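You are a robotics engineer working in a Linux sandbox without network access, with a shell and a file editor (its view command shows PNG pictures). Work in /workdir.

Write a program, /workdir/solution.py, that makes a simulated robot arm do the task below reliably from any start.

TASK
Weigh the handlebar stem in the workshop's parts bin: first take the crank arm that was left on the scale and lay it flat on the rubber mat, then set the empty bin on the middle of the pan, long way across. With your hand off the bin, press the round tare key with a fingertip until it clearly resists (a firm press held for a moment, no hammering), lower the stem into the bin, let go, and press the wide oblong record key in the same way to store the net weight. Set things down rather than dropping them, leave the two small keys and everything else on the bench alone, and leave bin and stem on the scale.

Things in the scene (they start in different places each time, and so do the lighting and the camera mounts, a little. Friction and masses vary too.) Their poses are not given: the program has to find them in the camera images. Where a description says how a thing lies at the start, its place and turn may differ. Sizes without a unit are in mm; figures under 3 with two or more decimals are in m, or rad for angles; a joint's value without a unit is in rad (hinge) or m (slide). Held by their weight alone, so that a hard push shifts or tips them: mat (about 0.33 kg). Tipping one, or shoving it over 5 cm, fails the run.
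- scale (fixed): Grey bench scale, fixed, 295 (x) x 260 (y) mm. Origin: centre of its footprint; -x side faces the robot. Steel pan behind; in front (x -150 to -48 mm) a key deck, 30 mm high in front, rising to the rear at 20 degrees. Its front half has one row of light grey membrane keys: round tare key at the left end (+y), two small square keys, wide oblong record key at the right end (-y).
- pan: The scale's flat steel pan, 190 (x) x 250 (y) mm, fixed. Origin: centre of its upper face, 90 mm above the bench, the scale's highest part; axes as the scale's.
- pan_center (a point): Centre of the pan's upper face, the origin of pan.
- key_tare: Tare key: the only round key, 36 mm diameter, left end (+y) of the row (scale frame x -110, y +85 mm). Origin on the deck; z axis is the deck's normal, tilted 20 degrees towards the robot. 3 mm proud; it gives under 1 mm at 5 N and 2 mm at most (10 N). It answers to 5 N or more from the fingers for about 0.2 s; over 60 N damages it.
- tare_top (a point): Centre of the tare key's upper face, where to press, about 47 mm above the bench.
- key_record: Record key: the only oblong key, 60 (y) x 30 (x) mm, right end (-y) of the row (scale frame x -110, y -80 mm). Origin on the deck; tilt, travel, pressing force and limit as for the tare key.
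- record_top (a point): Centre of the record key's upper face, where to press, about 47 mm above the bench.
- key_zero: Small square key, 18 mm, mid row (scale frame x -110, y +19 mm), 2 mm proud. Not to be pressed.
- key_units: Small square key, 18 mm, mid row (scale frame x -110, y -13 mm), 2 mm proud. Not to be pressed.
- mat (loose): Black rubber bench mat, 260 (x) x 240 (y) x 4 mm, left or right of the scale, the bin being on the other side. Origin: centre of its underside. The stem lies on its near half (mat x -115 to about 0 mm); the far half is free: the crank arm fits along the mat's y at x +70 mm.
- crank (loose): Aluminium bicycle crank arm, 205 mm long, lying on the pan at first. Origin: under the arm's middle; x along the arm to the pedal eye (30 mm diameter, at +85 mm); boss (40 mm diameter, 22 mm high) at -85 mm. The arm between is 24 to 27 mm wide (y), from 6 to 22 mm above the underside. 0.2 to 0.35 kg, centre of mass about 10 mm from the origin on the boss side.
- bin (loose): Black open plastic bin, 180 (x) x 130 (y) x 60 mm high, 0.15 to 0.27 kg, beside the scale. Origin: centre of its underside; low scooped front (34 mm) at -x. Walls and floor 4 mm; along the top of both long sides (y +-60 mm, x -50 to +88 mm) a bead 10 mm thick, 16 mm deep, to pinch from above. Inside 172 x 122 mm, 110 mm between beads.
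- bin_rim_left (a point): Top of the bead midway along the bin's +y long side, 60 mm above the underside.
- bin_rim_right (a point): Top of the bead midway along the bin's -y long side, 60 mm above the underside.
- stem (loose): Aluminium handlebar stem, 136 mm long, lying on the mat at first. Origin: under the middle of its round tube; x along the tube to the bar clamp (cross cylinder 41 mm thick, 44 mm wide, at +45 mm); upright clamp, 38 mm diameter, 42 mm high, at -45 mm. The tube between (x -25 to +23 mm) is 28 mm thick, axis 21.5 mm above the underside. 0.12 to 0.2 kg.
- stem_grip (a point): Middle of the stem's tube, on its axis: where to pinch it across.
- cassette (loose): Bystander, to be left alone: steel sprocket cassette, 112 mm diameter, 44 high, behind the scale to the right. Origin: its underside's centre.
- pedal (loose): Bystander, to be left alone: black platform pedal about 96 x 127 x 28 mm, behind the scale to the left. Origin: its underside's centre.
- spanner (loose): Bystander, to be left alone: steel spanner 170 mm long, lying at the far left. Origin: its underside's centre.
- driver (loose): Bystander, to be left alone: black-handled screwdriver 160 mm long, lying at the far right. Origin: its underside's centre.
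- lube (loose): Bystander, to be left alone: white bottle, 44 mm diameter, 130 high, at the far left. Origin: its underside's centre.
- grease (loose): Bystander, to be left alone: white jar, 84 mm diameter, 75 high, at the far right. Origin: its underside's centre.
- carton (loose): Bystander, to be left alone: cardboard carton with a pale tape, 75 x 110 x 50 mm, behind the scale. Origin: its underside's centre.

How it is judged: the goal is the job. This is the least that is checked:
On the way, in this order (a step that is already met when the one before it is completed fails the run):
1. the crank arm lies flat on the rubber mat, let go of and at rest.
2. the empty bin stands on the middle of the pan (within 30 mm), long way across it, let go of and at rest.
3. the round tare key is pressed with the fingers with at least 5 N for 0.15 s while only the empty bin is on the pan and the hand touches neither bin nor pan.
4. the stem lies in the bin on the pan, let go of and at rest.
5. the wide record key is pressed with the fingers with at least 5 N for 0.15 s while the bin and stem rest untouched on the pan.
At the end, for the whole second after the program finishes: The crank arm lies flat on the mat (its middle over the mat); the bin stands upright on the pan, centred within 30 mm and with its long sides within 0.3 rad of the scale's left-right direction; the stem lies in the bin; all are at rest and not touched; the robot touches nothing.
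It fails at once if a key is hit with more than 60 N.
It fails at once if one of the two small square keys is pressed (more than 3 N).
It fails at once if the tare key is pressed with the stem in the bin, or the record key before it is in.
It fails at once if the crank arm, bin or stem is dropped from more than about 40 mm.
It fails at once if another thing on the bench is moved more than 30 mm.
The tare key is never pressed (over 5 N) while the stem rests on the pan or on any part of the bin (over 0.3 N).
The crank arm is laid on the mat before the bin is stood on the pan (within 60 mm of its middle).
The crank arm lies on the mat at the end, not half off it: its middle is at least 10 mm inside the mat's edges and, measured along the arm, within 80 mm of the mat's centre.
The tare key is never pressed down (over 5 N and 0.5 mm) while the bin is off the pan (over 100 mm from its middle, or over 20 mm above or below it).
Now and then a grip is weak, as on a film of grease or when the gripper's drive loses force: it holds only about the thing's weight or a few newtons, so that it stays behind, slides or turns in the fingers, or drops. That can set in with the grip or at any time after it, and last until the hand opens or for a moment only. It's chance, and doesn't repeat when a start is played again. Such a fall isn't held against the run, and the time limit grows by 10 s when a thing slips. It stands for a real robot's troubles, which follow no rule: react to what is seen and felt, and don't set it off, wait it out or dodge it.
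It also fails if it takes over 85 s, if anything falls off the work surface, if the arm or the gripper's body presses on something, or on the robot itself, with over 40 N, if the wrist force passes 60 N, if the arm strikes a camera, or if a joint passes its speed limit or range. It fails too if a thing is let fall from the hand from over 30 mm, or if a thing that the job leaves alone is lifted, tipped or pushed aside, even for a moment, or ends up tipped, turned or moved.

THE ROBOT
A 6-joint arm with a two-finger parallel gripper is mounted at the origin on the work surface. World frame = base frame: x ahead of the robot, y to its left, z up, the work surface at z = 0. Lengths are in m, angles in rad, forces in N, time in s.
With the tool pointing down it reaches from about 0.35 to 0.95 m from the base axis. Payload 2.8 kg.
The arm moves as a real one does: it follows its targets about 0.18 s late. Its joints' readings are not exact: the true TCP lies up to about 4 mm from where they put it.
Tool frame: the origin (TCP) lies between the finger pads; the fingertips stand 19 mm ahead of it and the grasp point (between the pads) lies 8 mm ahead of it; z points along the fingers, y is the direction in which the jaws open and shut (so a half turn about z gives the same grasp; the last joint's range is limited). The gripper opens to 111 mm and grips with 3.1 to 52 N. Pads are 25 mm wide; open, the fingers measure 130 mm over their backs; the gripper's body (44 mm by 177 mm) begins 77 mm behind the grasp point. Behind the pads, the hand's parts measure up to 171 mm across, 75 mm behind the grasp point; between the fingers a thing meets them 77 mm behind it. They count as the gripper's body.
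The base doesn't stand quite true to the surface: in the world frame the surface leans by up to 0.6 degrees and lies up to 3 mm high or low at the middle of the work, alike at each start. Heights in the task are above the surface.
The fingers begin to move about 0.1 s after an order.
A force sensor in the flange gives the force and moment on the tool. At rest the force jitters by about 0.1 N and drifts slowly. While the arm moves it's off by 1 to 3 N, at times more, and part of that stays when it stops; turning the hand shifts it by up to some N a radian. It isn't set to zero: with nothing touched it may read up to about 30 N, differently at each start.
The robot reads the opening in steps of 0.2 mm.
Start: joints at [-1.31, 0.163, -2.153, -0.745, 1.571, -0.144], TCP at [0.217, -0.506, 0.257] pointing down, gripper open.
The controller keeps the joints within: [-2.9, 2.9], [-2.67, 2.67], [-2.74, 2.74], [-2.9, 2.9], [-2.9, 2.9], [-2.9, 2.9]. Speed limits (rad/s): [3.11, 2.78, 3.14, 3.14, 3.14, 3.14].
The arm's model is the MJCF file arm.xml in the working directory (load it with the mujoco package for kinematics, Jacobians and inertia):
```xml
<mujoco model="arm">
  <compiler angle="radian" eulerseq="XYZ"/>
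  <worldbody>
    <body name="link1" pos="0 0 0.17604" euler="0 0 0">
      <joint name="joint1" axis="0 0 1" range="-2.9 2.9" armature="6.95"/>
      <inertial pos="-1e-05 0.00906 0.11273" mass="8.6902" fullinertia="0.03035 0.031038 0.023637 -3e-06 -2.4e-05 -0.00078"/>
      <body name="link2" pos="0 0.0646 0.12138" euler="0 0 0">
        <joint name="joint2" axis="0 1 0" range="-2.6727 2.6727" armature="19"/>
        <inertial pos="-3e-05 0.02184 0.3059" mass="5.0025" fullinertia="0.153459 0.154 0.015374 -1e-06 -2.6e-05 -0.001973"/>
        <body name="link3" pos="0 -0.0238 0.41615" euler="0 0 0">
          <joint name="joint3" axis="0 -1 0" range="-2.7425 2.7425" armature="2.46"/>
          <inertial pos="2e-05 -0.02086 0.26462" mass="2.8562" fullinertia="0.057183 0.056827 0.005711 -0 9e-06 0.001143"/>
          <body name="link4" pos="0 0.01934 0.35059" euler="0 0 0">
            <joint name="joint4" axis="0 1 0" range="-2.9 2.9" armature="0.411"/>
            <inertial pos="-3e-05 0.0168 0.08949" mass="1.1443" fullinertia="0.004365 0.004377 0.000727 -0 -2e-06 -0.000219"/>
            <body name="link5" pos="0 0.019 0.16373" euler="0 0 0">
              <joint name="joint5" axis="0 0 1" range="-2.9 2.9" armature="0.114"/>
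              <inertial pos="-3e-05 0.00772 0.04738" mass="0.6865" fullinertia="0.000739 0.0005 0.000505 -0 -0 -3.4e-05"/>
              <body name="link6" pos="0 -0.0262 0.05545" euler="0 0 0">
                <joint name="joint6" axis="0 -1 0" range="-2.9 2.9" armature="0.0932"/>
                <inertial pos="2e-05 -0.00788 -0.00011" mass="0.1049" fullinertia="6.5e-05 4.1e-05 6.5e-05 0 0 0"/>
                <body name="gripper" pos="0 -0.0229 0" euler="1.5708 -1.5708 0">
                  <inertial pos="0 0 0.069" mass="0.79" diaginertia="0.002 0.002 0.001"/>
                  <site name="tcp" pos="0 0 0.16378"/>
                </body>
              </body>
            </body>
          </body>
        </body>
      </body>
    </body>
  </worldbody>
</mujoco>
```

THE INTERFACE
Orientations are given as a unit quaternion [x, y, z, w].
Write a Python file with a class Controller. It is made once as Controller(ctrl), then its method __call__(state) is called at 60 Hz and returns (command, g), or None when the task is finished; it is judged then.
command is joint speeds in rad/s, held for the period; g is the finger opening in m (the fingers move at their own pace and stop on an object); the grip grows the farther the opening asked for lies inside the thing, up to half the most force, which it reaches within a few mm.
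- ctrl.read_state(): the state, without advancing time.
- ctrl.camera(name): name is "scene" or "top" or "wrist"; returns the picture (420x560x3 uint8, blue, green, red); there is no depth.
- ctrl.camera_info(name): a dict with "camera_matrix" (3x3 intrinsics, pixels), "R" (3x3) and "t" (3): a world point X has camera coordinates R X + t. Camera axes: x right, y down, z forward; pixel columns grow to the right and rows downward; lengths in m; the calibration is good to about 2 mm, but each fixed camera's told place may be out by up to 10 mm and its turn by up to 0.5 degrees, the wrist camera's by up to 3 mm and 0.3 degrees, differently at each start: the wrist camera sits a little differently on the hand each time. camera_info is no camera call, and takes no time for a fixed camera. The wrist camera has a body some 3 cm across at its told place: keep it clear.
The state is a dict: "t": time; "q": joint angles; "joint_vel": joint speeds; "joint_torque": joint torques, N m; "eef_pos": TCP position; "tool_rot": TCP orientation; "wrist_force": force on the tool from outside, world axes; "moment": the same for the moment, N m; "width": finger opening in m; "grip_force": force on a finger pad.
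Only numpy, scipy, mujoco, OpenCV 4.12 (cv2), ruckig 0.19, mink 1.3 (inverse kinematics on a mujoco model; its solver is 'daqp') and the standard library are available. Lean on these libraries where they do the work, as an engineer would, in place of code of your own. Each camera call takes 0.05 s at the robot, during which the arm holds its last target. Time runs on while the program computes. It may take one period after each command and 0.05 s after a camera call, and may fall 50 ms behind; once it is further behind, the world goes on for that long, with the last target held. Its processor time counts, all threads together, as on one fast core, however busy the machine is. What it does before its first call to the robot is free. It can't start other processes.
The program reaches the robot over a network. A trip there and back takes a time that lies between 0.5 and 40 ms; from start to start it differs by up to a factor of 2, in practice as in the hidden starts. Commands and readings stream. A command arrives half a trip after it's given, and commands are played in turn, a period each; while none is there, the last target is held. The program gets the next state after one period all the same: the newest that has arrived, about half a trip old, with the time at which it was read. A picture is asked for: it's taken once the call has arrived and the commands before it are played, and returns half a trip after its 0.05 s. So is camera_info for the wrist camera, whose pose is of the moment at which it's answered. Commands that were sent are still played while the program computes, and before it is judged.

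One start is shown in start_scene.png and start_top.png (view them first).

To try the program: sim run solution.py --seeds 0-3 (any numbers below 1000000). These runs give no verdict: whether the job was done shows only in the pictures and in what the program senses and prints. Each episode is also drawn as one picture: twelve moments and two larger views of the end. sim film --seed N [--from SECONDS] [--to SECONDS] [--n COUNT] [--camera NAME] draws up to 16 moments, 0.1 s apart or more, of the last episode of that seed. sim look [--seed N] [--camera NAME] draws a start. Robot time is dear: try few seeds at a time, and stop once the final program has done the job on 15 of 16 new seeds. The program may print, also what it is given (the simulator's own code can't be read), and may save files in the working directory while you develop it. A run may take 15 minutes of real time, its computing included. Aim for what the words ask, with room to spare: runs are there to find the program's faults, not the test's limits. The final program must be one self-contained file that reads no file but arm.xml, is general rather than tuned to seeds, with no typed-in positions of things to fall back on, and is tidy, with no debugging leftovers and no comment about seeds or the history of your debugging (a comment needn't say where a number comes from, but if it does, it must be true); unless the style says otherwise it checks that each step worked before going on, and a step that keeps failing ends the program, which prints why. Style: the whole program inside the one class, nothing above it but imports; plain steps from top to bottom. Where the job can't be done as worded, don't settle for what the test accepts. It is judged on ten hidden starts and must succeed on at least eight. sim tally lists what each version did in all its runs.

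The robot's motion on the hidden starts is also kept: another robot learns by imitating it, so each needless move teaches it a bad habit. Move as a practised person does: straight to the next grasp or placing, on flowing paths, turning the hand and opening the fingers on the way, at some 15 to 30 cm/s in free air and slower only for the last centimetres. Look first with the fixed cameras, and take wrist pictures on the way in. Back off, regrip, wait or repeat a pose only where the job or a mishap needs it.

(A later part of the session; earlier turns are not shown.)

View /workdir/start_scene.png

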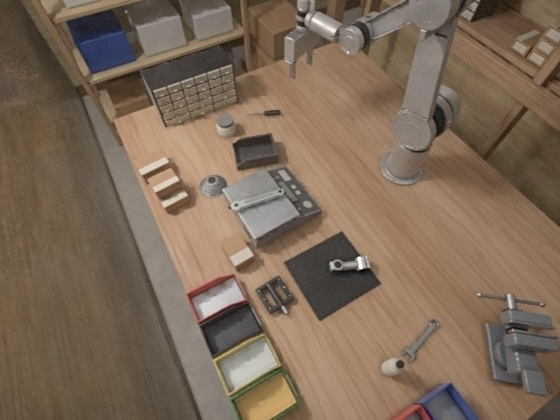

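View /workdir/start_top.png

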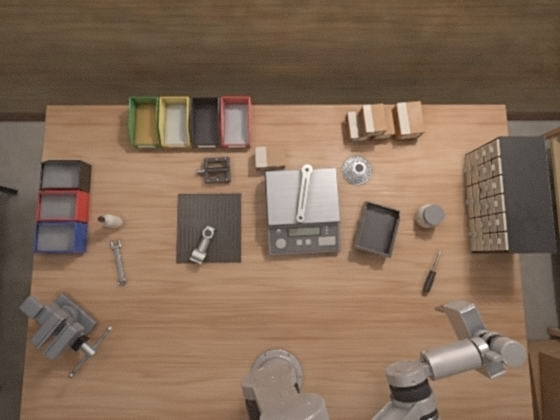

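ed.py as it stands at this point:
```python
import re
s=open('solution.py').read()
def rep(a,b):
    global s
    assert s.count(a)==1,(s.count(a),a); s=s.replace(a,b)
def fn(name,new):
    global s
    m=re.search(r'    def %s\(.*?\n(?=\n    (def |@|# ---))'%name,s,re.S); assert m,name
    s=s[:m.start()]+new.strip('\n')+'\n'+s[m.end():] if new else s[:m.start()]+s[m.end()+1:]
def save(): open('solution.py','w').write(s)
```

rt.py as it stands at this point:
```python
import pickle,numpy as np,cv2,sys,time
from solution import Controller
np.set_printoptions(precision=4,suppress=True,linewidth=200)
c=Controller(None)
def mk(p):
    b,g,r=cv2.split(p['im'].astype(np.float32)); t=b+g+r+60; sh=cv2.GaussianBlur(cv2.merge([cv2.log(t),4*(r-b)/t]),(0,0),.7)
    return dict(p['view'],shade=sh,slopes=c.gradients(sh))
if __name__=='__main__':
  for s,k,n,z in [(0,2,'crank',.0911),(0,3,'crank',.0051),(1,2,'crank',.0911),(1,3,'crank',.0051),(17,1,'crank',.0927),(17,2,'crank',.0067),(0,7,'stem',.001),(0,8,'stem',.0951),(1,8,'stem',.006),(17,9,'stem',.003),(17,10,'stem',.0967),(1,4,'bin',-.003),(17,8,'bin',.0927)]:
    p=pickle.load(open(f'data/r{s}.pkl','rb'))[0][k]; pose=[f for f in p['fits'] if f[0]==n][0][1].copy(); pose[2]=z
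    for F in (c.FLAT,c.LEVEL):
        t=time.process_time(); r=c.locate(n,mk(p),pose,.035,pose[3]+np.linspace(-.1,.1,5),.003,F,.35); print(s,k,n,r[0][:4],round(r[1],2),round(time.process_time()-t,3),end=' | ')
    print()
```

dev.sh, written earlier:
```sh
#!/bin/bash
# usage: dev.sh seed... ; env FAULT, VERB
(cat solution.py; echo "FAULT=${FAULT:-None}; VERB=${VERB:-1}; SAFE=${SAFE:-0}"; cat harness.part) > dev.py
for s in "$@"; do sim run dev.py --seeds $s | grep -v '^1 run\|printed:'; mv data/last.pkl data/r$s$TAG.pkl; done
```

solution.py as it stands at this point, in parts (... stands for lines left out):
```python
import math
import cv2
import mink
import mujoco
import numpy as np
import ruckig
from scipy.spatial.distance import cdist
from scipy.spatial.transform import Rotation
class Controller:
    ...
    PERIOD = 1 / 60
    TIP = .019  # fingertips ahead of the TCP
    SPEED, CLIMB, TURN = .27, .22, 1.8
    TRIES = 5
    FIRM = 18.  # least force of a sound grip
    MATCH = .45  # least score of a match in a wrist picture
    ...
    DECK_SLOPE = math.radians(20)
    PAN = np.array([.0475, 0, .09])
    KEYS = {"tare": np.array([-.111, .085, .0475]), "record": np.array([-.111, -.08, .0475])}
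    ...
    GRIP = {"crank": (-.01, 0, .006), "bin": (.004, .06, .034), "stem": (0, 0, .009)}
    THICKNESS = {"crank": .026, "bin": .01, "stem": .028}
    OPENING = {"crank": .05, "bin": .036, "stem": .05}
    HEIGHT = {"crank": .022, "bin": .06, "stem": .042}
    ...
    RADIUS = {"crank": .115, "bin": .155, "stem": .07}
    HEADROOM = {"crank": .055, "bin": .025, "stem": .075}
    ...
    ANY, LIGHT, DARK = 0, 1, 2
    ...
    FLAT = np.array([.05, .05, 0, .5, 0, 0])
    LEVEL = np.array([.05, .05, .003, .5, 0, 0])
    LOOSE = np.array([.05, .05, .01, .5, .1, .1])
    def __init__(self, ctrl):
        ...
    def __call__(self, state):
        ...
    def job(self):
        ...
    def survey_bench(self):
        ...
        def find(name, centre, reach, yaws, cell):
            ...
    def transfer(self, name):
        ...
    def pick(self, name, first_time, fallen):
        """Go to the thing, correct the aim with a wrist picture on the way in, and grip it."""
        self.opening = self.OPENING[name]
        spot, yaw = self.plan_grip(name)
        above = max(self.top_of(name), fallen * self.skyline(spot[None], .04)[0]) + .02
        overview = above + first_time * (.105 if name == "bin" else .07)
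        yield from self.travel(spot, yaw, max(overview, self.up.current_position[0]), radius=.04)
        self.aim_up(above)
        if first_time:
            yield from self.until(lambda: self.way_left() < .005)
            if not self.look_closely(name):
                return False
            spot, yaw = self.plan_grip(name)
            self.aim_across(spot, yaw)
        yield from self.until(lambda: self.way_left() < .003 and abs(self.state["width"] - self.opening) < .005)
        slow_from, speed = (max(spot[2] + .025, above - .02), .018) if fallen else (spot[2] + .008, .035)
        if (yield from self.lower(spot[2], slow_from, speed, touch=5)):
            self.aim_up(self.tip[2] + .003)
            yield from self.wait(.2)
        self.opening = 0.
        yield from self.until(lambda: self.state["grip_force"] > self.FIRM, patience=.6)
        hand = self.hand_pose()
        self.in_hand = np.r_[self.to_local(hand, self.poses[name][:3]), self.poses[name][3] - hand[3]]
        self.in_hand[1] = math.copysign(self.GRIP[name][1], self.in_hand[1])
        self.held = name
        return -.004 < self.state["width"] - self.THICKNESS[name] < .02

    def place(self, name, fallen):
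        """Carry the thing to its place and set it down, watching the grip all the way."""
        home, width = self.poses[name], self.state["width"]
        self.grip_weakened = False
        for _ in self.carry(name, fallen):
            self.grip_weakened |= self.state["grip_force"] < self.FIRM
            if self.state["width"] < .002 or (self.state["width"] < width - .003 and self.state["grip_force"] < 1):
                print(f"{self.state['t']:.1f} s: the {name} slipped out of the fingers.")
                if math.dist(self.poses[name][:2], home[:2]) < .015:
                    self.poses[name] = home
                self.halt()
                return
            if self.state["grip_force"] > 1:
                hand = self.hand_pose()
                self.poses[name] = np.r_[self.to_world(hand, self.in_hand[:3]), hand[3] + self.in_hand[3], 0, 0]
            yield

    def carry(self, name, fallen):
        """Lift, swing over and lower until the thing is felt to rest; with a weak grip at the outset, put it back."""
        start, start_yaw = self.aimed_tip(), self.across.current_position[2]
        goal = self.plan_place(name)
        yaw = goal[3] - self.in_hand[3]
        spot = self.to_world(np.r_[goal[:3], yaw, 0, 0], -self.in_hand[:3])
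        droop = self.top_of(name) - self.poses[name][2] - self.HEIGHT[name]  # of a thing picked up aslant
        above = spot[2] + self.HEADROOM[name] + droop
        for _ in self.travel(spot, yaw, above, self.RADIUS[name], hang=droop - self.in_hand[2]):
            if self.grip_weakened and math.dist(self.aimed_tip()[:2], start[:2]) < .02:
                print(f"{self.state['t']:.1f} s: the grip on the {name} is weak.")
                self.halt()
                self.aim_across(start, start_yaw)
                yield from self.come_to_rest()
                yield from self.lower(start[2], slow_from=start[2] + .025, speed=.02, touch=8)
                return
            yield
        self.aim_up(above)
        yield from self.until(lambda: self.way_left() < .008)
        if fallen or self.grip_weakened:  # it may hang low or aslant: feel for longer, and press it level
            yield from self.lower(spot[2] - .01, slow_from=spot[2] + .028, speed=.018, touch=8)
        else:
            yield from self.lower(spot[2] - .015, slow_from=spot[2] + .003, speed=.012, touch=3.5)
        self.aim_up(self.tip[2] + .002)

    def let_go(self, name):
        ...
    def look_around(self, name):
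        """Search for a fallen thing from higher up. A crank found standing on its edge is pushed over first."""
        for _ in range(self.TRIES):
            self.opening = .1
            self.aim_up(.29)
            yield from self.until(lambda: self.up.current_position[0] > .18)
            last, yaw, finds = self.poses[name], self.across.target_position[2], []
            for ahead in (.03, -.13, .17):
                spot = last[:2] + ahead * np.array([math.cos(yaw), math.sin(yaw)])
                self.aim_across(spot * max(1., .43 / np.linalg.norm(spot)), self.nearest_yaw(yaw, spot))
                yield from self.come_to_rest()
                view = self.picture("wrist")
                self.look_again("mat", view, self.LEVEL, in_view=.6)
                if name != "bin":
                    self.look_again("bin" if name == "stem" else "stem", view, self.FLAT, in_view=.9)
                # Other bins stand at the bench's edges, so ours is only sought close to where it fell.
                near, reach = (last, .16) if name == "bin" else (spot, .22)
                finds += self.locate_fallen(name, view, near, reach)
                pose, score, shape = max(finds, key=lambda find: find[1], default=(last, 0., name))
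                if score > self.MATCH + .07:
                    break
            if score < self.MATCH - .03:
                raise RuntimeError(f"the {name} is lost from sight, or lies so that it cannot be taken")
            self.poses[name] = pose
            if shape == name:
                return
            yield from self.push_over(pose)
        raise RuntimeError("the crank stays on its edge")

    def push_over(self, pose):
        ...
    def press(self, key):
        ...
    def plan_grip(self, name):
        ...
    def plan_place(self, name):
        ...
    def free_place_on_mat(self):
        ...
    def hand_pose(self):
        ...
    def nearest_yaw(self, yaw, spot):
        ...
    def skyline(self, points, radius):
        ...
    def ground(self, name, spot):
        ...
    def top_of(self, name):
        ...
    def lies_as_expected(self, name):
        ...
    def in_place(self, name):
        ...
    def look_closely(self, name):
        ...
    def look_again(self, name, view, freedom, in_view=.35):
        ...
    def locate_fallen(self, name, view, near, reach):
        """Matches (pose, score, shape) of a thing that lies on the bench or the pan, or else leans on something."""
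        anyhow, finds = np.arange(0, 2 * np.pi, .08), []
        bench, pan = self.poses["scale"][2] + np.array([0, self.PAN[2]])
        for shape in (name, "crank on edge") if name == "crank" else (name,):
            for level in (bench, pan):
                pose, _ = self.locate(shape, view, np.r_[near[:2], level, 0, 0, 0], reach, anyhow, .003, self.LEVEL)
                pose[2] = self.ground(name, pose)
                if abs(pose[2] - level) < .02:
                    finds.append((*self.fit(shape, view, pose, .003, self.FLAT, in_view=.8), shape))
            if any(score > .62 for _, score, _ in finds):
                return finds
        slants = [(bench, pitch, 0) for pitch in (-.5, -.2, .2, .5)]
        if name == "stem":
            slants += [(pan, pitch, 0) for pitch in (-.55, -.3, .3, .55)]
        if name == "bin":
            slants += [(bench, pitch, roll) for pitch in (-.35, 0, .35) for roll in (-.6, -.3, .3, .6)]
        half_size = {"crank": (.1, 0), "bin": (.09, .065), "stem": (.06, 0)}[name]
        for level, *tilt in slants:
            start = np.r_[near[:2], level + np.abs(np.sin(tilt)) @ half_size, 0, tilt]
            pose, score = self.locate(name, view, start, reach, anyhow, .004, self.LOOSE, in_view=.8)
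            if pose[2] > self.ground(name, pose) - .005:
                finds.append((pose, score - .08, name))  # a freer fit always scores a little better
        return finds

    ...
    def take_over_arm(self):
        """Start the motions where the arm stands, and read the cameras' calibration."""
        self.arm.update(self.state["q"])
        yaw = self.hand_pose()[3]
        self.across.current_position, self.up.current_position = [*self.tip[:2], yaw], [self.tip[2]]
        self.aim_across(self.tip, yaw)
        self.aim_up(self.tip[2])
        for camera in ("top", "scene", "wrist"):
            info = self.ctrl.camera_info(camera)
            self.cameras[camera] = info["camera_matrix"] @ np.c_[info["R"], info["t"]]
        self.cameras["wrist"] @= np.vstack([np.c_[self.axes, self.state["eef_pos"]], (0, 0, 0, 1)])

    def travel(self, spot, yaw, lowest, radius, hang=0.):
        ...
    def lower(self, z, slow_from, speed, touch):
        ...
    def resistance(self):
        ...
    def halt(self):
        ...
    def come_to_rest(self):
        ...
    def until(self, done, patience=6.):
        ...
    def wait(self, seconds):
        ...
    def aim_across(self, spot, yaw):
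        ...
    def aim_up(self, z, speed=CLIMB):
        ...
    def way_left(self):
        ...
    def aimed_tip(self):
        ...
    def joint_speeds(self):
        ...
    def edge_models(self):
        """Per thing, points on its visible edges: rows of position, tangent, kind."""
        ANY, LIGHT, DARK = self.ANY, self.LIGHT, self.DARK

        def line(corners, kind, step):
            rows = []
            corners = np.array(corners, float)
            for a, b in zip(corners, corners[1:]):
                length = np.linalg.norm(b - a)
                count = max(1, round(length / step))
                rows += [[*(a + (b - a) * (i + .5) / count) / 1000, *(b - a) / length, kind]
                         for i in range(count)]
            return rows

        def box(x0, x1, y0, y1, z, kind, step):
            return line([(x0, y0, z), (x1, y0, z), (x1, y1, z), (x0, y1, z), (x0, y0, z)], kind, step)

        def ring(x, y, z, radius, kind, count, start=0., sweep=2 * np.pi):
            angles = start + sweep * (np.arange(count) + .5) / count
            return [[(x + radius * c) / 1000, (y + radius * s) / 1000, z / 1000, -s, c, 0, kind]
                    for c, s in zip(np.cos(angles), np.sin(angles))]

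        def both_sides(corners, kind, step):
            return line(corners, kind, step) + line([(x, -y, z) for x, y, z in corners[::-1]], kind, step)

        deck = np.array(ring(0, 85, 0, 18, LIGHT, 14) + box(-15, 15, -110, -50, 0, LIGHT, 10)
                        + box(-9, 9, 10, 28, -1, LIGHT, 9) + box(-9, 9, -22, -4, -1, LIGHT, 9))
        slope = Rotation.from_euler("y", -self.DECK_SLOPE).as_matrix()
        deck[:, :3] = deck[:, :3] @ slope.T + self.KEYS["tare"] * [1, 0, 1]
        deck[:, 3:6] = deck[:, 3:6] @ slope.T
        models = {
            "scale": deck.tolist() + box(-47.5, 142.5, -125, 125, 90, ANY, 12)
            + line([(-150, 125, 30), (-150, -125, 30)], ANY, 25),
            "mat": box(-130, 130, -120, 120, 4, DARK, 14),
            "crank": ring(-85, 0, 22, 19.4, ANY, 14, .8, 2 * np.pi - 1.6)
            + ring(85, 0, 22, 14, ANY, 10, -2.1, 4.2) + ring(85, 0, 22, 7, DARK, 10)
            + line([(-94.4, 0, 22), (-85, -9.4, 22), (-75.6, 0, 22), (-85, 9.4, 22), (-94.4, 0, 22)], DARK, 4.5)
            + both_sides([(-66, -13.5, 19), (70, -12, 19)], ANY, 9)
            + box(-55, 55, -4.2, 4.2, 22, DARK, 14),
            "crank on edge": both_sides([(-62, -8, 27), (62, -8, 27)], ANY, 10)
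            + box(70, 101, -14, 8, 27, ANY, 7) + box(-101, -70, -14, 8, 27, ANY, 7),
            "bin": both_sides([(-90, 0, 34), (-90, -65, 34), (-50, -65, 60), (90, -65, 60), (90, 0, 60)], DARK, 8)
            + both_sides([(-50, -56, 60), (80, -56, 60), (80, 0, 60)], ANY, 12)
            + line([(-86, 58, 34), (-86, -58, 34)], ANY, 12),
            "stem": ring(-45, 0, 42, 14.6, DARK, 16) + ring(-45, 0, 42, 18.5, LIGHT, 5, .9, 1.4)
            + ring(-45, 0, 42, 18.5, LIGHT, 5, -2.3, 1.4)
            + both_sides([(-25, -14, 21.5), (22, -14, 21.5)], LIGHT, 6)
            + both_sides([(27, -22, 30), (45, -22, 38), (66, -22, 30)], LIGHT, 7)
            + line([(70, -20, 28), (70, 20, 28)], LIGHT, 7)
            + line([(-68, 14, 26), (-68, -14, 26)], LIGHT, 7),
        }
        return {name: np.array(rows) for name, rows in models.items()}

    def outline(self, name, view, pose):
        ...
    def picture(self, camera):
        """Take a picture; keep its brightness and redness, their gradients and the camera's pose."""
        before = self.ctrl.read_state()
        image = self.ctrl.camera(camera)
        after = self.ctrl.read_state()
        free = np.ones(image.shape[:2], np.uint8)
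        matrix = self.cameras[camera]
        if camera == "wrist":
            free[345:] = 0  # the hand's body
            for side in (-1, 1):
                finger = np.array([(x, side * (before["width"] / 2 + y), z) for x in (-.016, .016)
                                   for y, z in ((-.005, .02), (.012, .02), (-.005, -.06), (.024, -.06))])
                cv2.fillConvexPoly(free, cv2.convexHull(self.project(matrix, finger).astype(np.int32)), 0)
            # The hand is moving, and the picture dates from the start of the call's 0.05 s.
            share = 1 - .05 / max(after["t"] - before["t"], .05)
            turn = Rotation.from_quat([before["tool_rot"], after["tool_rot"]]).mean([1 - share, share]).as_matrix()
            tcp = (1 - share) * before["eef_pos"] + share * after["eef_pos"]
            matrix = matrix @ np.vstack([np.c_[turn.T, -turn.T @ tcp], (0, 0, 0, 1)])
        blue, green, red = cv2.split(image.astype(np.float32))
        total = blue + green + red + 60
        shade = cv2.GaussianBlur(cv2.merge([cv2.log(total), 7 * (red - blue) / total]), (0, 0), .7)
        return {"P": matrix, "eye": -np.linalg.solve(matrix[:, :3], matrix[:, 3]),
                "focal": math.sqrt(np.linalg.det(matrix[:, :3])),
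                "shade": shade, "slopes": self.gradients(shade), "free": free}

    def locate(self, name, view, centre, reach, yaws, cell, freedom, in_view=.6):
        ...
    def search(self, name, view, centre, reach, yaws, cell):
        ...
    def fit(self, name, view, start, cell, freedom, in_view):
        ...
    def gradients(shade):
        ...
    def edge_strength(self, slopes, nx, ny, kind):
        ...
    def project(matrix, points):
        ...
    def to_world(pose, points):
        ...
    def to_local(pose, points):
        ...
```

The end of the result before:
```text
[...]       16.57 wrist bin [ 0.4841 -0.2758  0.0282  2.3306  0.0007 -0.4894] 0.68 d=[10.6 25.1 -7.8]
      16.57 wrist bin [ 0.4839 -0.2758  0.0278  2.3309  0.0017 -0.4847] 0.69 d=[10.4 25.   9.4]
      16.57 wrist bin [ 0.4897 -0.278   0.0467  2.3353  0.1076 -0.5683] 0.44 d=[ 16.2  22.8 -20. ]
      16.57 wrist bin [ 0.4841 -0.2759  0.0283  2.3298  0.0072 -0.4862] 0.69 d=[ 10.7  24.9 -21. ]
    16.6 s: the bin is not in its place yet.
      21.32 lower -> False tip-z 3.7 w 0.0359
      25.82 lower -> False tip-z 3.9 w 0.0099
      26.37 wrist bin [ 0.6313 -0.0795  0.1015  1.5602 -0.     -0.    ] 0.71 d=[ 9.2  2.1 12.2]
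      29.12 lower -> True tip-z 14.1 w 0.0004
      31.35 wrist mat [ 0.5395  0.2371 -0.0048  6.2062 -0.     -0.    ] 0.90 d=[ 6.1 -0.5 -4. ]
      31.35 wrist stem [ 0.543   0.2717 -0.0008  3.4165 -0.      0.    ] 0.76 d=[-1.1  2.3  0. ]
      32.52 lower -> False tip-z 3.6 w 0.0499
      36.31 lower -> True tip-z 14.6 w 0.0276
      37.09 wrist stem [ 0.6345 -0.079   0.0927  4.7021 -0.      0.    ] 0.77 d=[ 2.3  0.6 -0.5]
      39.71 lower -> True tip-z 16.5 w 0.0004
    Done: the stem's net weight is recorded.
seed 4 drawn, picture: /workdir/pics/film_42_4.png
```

```bash
cd /workdir; python - <<'E'
import pickle,cv2,numpy as np
ims=[]
for s,ts in (('3f',(8.67,12.59,18.94,24.78,26.62,36.86,50.48)),('4f',(16.57,26.37))):
    for p in pickle.load(open(f'data/r{s}.pkl','rb'))[0]:
        if p['cam']=='wrist' and min(abs(p['st']['t']-np.array(ts)))<.02: ims.append(p['im'])
cv2.imwrite('pics/m0.png',np.vstack([np.hstack(ims[i:i+3]) for i in (0,3,6)]))
E
```

View /workdir/pics/m0.png

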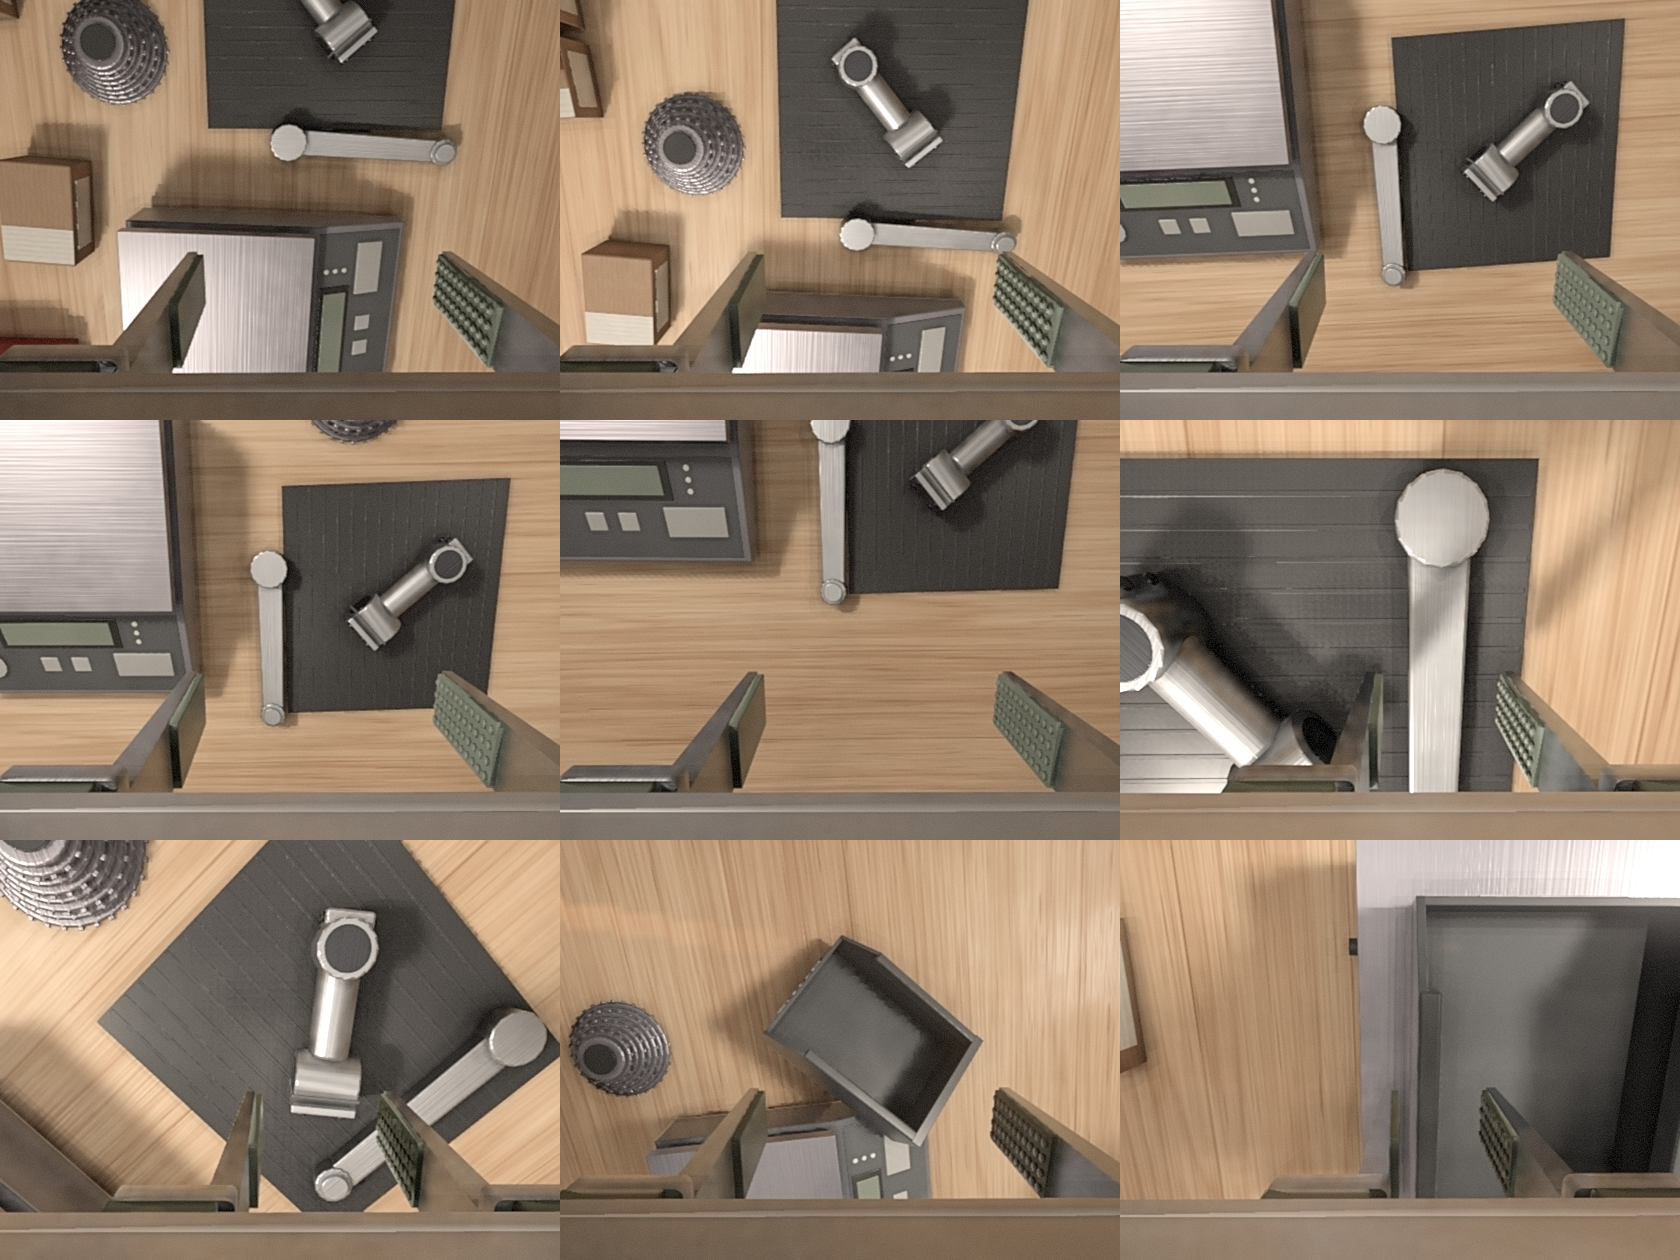

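```bash
cd /workdir; cp data/r3f.pkl data/u3.pkl; python - <<'E'
from ed import *
rep('''            "crank on edge": both_sides([(-62, -8, 27), (62, -8, 27)], ANY, 10)
            + box(70, 101, -14, 8, 27, ANY, 7) + box(-101, -70, -14, 8, 27, ANY, 7),
''','''            "crank face down": ring(-85, 0, 22, 19.4, ANY, 26) + ring(85, 0, 19, 14, ANY, 18)
            + both_sides([(-64, -13.5, 13), (68, -12, 13)], ANY, 10),
            "crank on edge": both_sides([(-62, -8, 27), (62, -8, 27)], ANY, 12)
            + [row for x in (-103, -68, 71, 101) for row in line([(x, -14, 24), (x, 8, 24)], ANY, 4.5)]
            + [row for x in (-100, 72) for y in (-14, 8) for row in line([(x, y, 29), (x + 28, y, 29)], ANY, 7)],
''')
rep('"crank": ring(-85','"crank face up": ring(-85')
rep('''        return {name: np.array(rows)''','''        models["crank"] = models["crank face up"]
        return {name: np.array(rows)''')
rep('''(name, "crank on edge") if name''','''("crank face up", "crank face down", "crank on edge") if name''')
rep('''            if any(score > .62 for _, score, _ in finds):
                return finds
''','''        if any(score > .62 for _, score, _ in finds):
            return finds
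''')
rep('''            if shape == name:
''','''            if shape != "crank on edge":
                self.models[name] = self.models[shape]
''')
rep("7 * (red - blue) / total","colour * (red - blue) / total")
rep('''        total = blue + green + red + 60
''','''        total = blue + green + red + 60
        colour = 7 if camera == "wrist" else 4  # colour tells things from shadows, but is blurred from afar
''')
rep('''        hand = self.hand_pose()
        self.in_hand = np.r_[self.to_local(hand, self.poses[name][:3]), self.poses[name][3] - hand[3]]
''','''        # The thing's origin and yaw, seen from the fingertips, once it hangs level and centred between the pads.
        turn = self.poses[name][3] - self.hand_pose()[3]
        gripped_at = self.to_local(self.poses[name], self.tip)
        self.in_hand = np.r_[self.to_world(np.r_[0, 0, 0, turn, 0, 0], -gripped_at), turn]
''')
rep("self.lower(spot[2] - .01, slow_from=spot[2] + .028","self.lower(spot[2] - .015, slow_from=spot[2] + .025")
rep('for camera in ("top", "scene", "wrist")','for camera in ("top", "wrist")')
save()
E
cat >> harness.part <<'E'
if FAULT and FAULT[0]==1:
    def job(s):
        s.take_over_arm(); s.survey_bench(); yield from s.transfer("crank")
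    Controller.job=job
E
cat > rt4.py <<'E'
from rt import *
P=pickle.load(open(sys.argv[1],'rb'))[0]
c.poses={f[0]:f[1] for f in P[0]['fits']}; c.poses['scale']=P[1]['fits'][0][1]
for p in P[2:]:
    if len(p['fits'])>3:
        r=c.locate_fallen('crank',mk(p),p['fits'][2][4][0],.22)
        print(p['st']['t'],[(s,round(q,2),x[:4].round(3).tolist()) for x,q,s in sorted(r,key=lambda f:-f[1])[:3]])
E
python rt4.py data/u3.pkl | sed 's/np.float64//g'; export VERB=1; TAG=g FAULT="(1,0.98)" ./dev.sh 3;  TAG=g FAULT="(1,0.95)" ./dev.sh 9
```

```text
8.6667 [('crank face down', (0.78), [0.487, -0.154, 0.002, 3.107]), ('crank on edge', (0.41), [0.521, -0.16, 0.002, 3.098])]
10.325 [('crank face down', (0.49), [0.511, 0.07, 0.002, 1.546]), ('crank on edge', (0.44), [0.531, 0.021, 0.002, 4.699]), ('crank', (0.27), [0.467, 0.022, 0.032, 4.63])]
12.5917 [('crank face down', (0.86), [0.486, -0.155, 0.002, 3.109]), ('crank face up', (0.43), [0.486, -0.156, 0.002, 3.114]), ('crank on edge', (0.36), [0.487, -0.155, 0.002, 3.125])]
18.9417 [('crank face down', (0.74), [0.488, -0.159, 0.002, 3.158]), ('crank face up', (0.46), [0.488, -0.16, 0.002, 3.161]), ('crank on edge', (0.44), [0.523, -0.164, 0.002, 3.135])]
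24.7833 [('crank face down', (0.75), [0.491, -0.163, 0.002, 3.154]), ('crank on edge', (0.48), [0.526, -0.168, 0.002, 3.13])]
26.6167 [('crank face down', (0.84), [0.492, -0.162, 0.002, 3.152]), ('crank face up', (0.54), [0.492, -0.162, 0.002, 3.149]), ('crank on edge', (0.37), [0.434, -0.007, 0.002, 1.569])]
seed 3: ran (38.41 s, 2.98 s of it while the program computed)
  peaks (forces smoothed over 0.04 s; joint_speed as a share of its limit): {'wrist_N': 56.46, 'joint_speed': 0.62}
      3.28 wrist scale [ 0.5953  0.0511  0.0017 -0.0104 -0.     -0.    ] 0.84 d=[0.5 5.6 1.7]
      3.28 wrist crank [ 0.6455  0.058   0.0917  2.9146  0.     -0.    ] 0.79 d=[-0.3 -0.6 -0. ]
      4.60 lower -> False tip-z 3.5 w 0.0499
    6.6 s: the crank slipped out of the fingers.
      8.63 wrist mat [ 0.5341 -0.2917 -0.0001  0.0179  0.      0.    ] 0.78 d=[-0.3  4.6 -1.8]
      8.63 wrist stem [ 0.5534 -0.303   0.0057  2.3233  0.      0.    ] 0.29 d=[-0.5  5.4  0. ]
      8.63 wrist crank on edge [ 0.5122 -0.1535 -0.0024  3.0675  0.      0.    ] 0.70 d=[-65.8 -62.6  -4.1]
      8.63 wrist crank on edge [ 0.5487 -0.1654  0.0985  3.1576  0.     -0.    ] 0.46 d=[-29.3 -74.5   6.8]
    8.6 s: the crank stands on its edge.
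      12.47 lower -> False tip-z 3.8 w 0.0004
      15.02 wrist mat [ 0.5331 -0.295   0.0014  0.018  -0.     -0.    ] 0.92 d=[-1.  -3.3  1.5]
      15.02 wrist stem [ 0.5493 -0.3048  0.0057  2.3066 -0.      0.    ] 0.57 d=[-4.6  3.6  0. ]
      15.02 wrist crank on edge [ 0.5111 -0.1389 -0.0031  3.0615  0.      0.    ] 0.73 d=[-30.7  16.9  -4.8]
    15.0 s: the crank stands on its edge.
      18.40 lower -> False tip-z 3.7 w 0.0004
      20.95 wrist mat [ 0.5332 -0.2951  0.0013  6.3013 -0.     -0.    ] 0.92 d=[ 0.1 -0.1 -0.1]
      20.95 wrist stem [ 0.5493 -0.3049  0.0057  2.3059 -0.      0.    ] 0.57 d=[ 0.  -0.2  0. ]
      20.95 wrist crank face down [ 0.5026 -0.1444 -0.0013  3.0329  0.     -0.    ] 0.45 d=[-38.4  -3.1  -3. ]
      20.95 wrist crank on edge [ 0.5115 -0.124  -0.0027  3.05    0.      0.    ] 0.76 d=[-29.5  17.2  -4.4]
      20.95 wrist crank on edge [ 0.4999 -0.1354  0.0969  6.192   0.      0.    ] 0.48 d=[-41.1   5.9   5.2]
    20.9 s: the crank stands on its edge.
      24.30 lower -> False tip-z 3.7 w 0.0004
      26.85 wrist mat [ 0.5332 -0.2951  0.0007  6.3024 -0.     -0.    ] 0.93 d=[-0.   0.1 -0.6]
      26.85 wrist stem [ 0.5492 -0.3049  0.0057  2.3081 -0.      0.    ] 0.57 d=[-0.1  0.  -0. ]
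      26.85 wrist crank face down [ 0.5068  0.0768  0.002   4.7025 -0.     -0.    ] 0.44 d=[-34.6 203.5   0.3]
      26.85 wrist crank on edge [ 0.5206 -0.1102  0.      3.0265  0.      0.    ] 0.71 d=[-20.8  16.6  -1.7]
    26.9 s: the crank stands on its edge.
      30.21 lower -> False tip-z 3.7 w 0.0004
      32.76 wrist mat [ 0.5332 -0.2951 -0.0001  0.0196 -0.     -0.    ] 0.93 d=[-0.  -0.  -0.8]
      32.76 wrist stem [ 0.5492 -0.3052  0.0057  2.3104 -0.      0.    ] 0.55 d=[-0.1 -0.2 -0. ]
      32.76 wrist crank face down [ 0.5043  0.0783 -0.0031  4.7035 -0.     -0.    ] 0.47 d=[-46.6 191.9  -4.9]
      32.76 wrist crank on edge [ 0.5129 -0.0941 -0.0029  3.0559  0.      0.    ] 0.70 d=[-38.1  19.5  -4.7]
      32.76 wrist crank on edge [ 0.5433  0.0121  0.0913  4.6946 -0.     -0.    ] 0.47 d=[ -7.6 125.6  -0.4]
    32.8 s: the crank stands on its edge.
      36.12 lower -> False tip-z 4.0 w 0.0004
    Gave up: the crank stays on its edge
seed 3 drawn, picture: /workdir/pics/film_43_3.png
seed 9: ran (19.25 s, 0.94 s of it while the program computed)
  peaks (forces smoothed over 0.04 s; joint_speed as a share of its limit): {'wrist_N': 13.43, 'joint_speed': 0.6}
      3.23 wrist scale [ 0.5768  0.0174  0.0021  6.1704 -0.      0.    ] 0.81 d=[-8.4 -9.4  2.1]
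      3.23 wrist crank [ 0.6356  0.0259  0.0921  2.8406  0.     -0.    ] 0.76 d=[-0.4  0.8 -0. ]
      4.52 lower -> False tip-z 3.8 w 0.0499
    6.5 s: the crank slipped out of the fingers.
      8.43 wrist mat [ 0.5314 -0.3113  0.0013  0.0598  0.      0.    ] 0.75 d=[-3.5  4.9 -0.8]
      8.43 wrist stem [ 0.4821 -0.3568  0.0061  5.3988 -0.     -0.    ] 0.14 d=[-4.5 10.3 -0. ]
      8.43 wrist crank face up [ 0.559  -0.1949  0.0031  2.6546  0.      0.    ] 0.52 d=[-62.1 -66.8   1. ]
      8.43 wrist crank face down [ 0.5589 -0.1949  0.0043  2.6568  0.      0.    ] 0.80 d=[-62.2 -66.8   2.2]
      8.43 wrist crank on edge [ 0.5626 -0.1911 -0.0014  2.6656  0.      0.    ] 0.45 d=[-58.5 -63.   -3.6]
    8.4 s: the crank is not in its place yet.
      13.19 lower -> False tip-z 3.7 w 0.0499
      17.24 lower -> True tip-z 16.6 w 0.0254
      17.89 wrist crank [ 0.6057 -0.3062  0.0096  1.6325  0.      0.    ] 0.78 d=[-0.9 -3.7  4.3]
seed 9 drawn, picture: /workdir/pics/film_44_9.png
```

```bash
cd /workdir; cp $(sim film --seed 3 --from 18.2 --to 19.9 --n 12 --camera wrist | sed 's/picture: //') pics/m0.png; python - <<'E'
import pickle,numpy as np
np.set_printoptions(precision=4,suppress=True,linewidth=200)
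P,L=pickle.load(open('data/r3g.pkl','rb')); print(L[(L[:,0]>18.3)&(L[:,0]<19.8)][::5][:,[0,1,2,3,7,8,9]]); print(L[np.linalg.norm(L[:,7:10]-L[0,7:10],axis=1).argmax(),:10])
E
```

View /workdir/pics/m0.png

```text
[[18.3167  0.5078 -0.1633  0.0201  3.4841  0.2194  0.9546]
 [18.4     0.5086 -0.1637  0.0184  2.6165 -0.3829  0.2255]
 [18.4833  0.5089 -0.1639  0.0166  2.8741  0.0769  0.0426]
 [18.5667  0.5089 -0.1638  0.0151  3.0445  0.0514  0.3228]
 [18.65    0.509  -0.1639  0.0148  3.0643  0.1967  0.1915]
 [18.7333  0.509  -0.1638  0.0149  2.9312 -0.0033  0.1461]
 [18.8167  0.51   -0.1618  0.0156  2.6481 -0.018  -0.6699]
 [18.9     0.5126 -0.1582  0.0194  3.2428 -0.4093 -0.1239]
 [18.9833  0.5129 -0.1529  0.0233  1.6264 -0.7447 -0.228 ]
 [19.0667  0.5128 -0.1477  0.0269  3.1776 -0.7325 -0.3947]
 [19.15    0.5128 -0.143   0.03    2.6932 -0.5433 -0.9048]
 [19.2333  0.5127 -0.1385  0.0326  1.9136 -0.6685  0.2268]
 [19.3167  0.5126 -0.1342  0.035   3.0881 -0.587  -0.131 ]
 [19.4     0.5128 -0.1302  0.0374  2.7341 -0.9819 -0.1841]
 [19.4833  0.5133 -0.1273  0.0391  2.7474 -0.3843 -0.5679]
 [19.5667  0.513  -0.1257  0.0394  2.9165  0.2167 -0.1443]
 [19.65    0.5116 -0.1248  0.0409  3.3386  0.1646 -0.0057]
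 [19.7333  0.5106 -0.1244  0.048   2.6858  0.1028 -0.4844]]
[ 37.       0.514   -0.1044   0.0362   0.5134  -0.0814   0.0384 -12.0343 -57.3095   5.2068]
```

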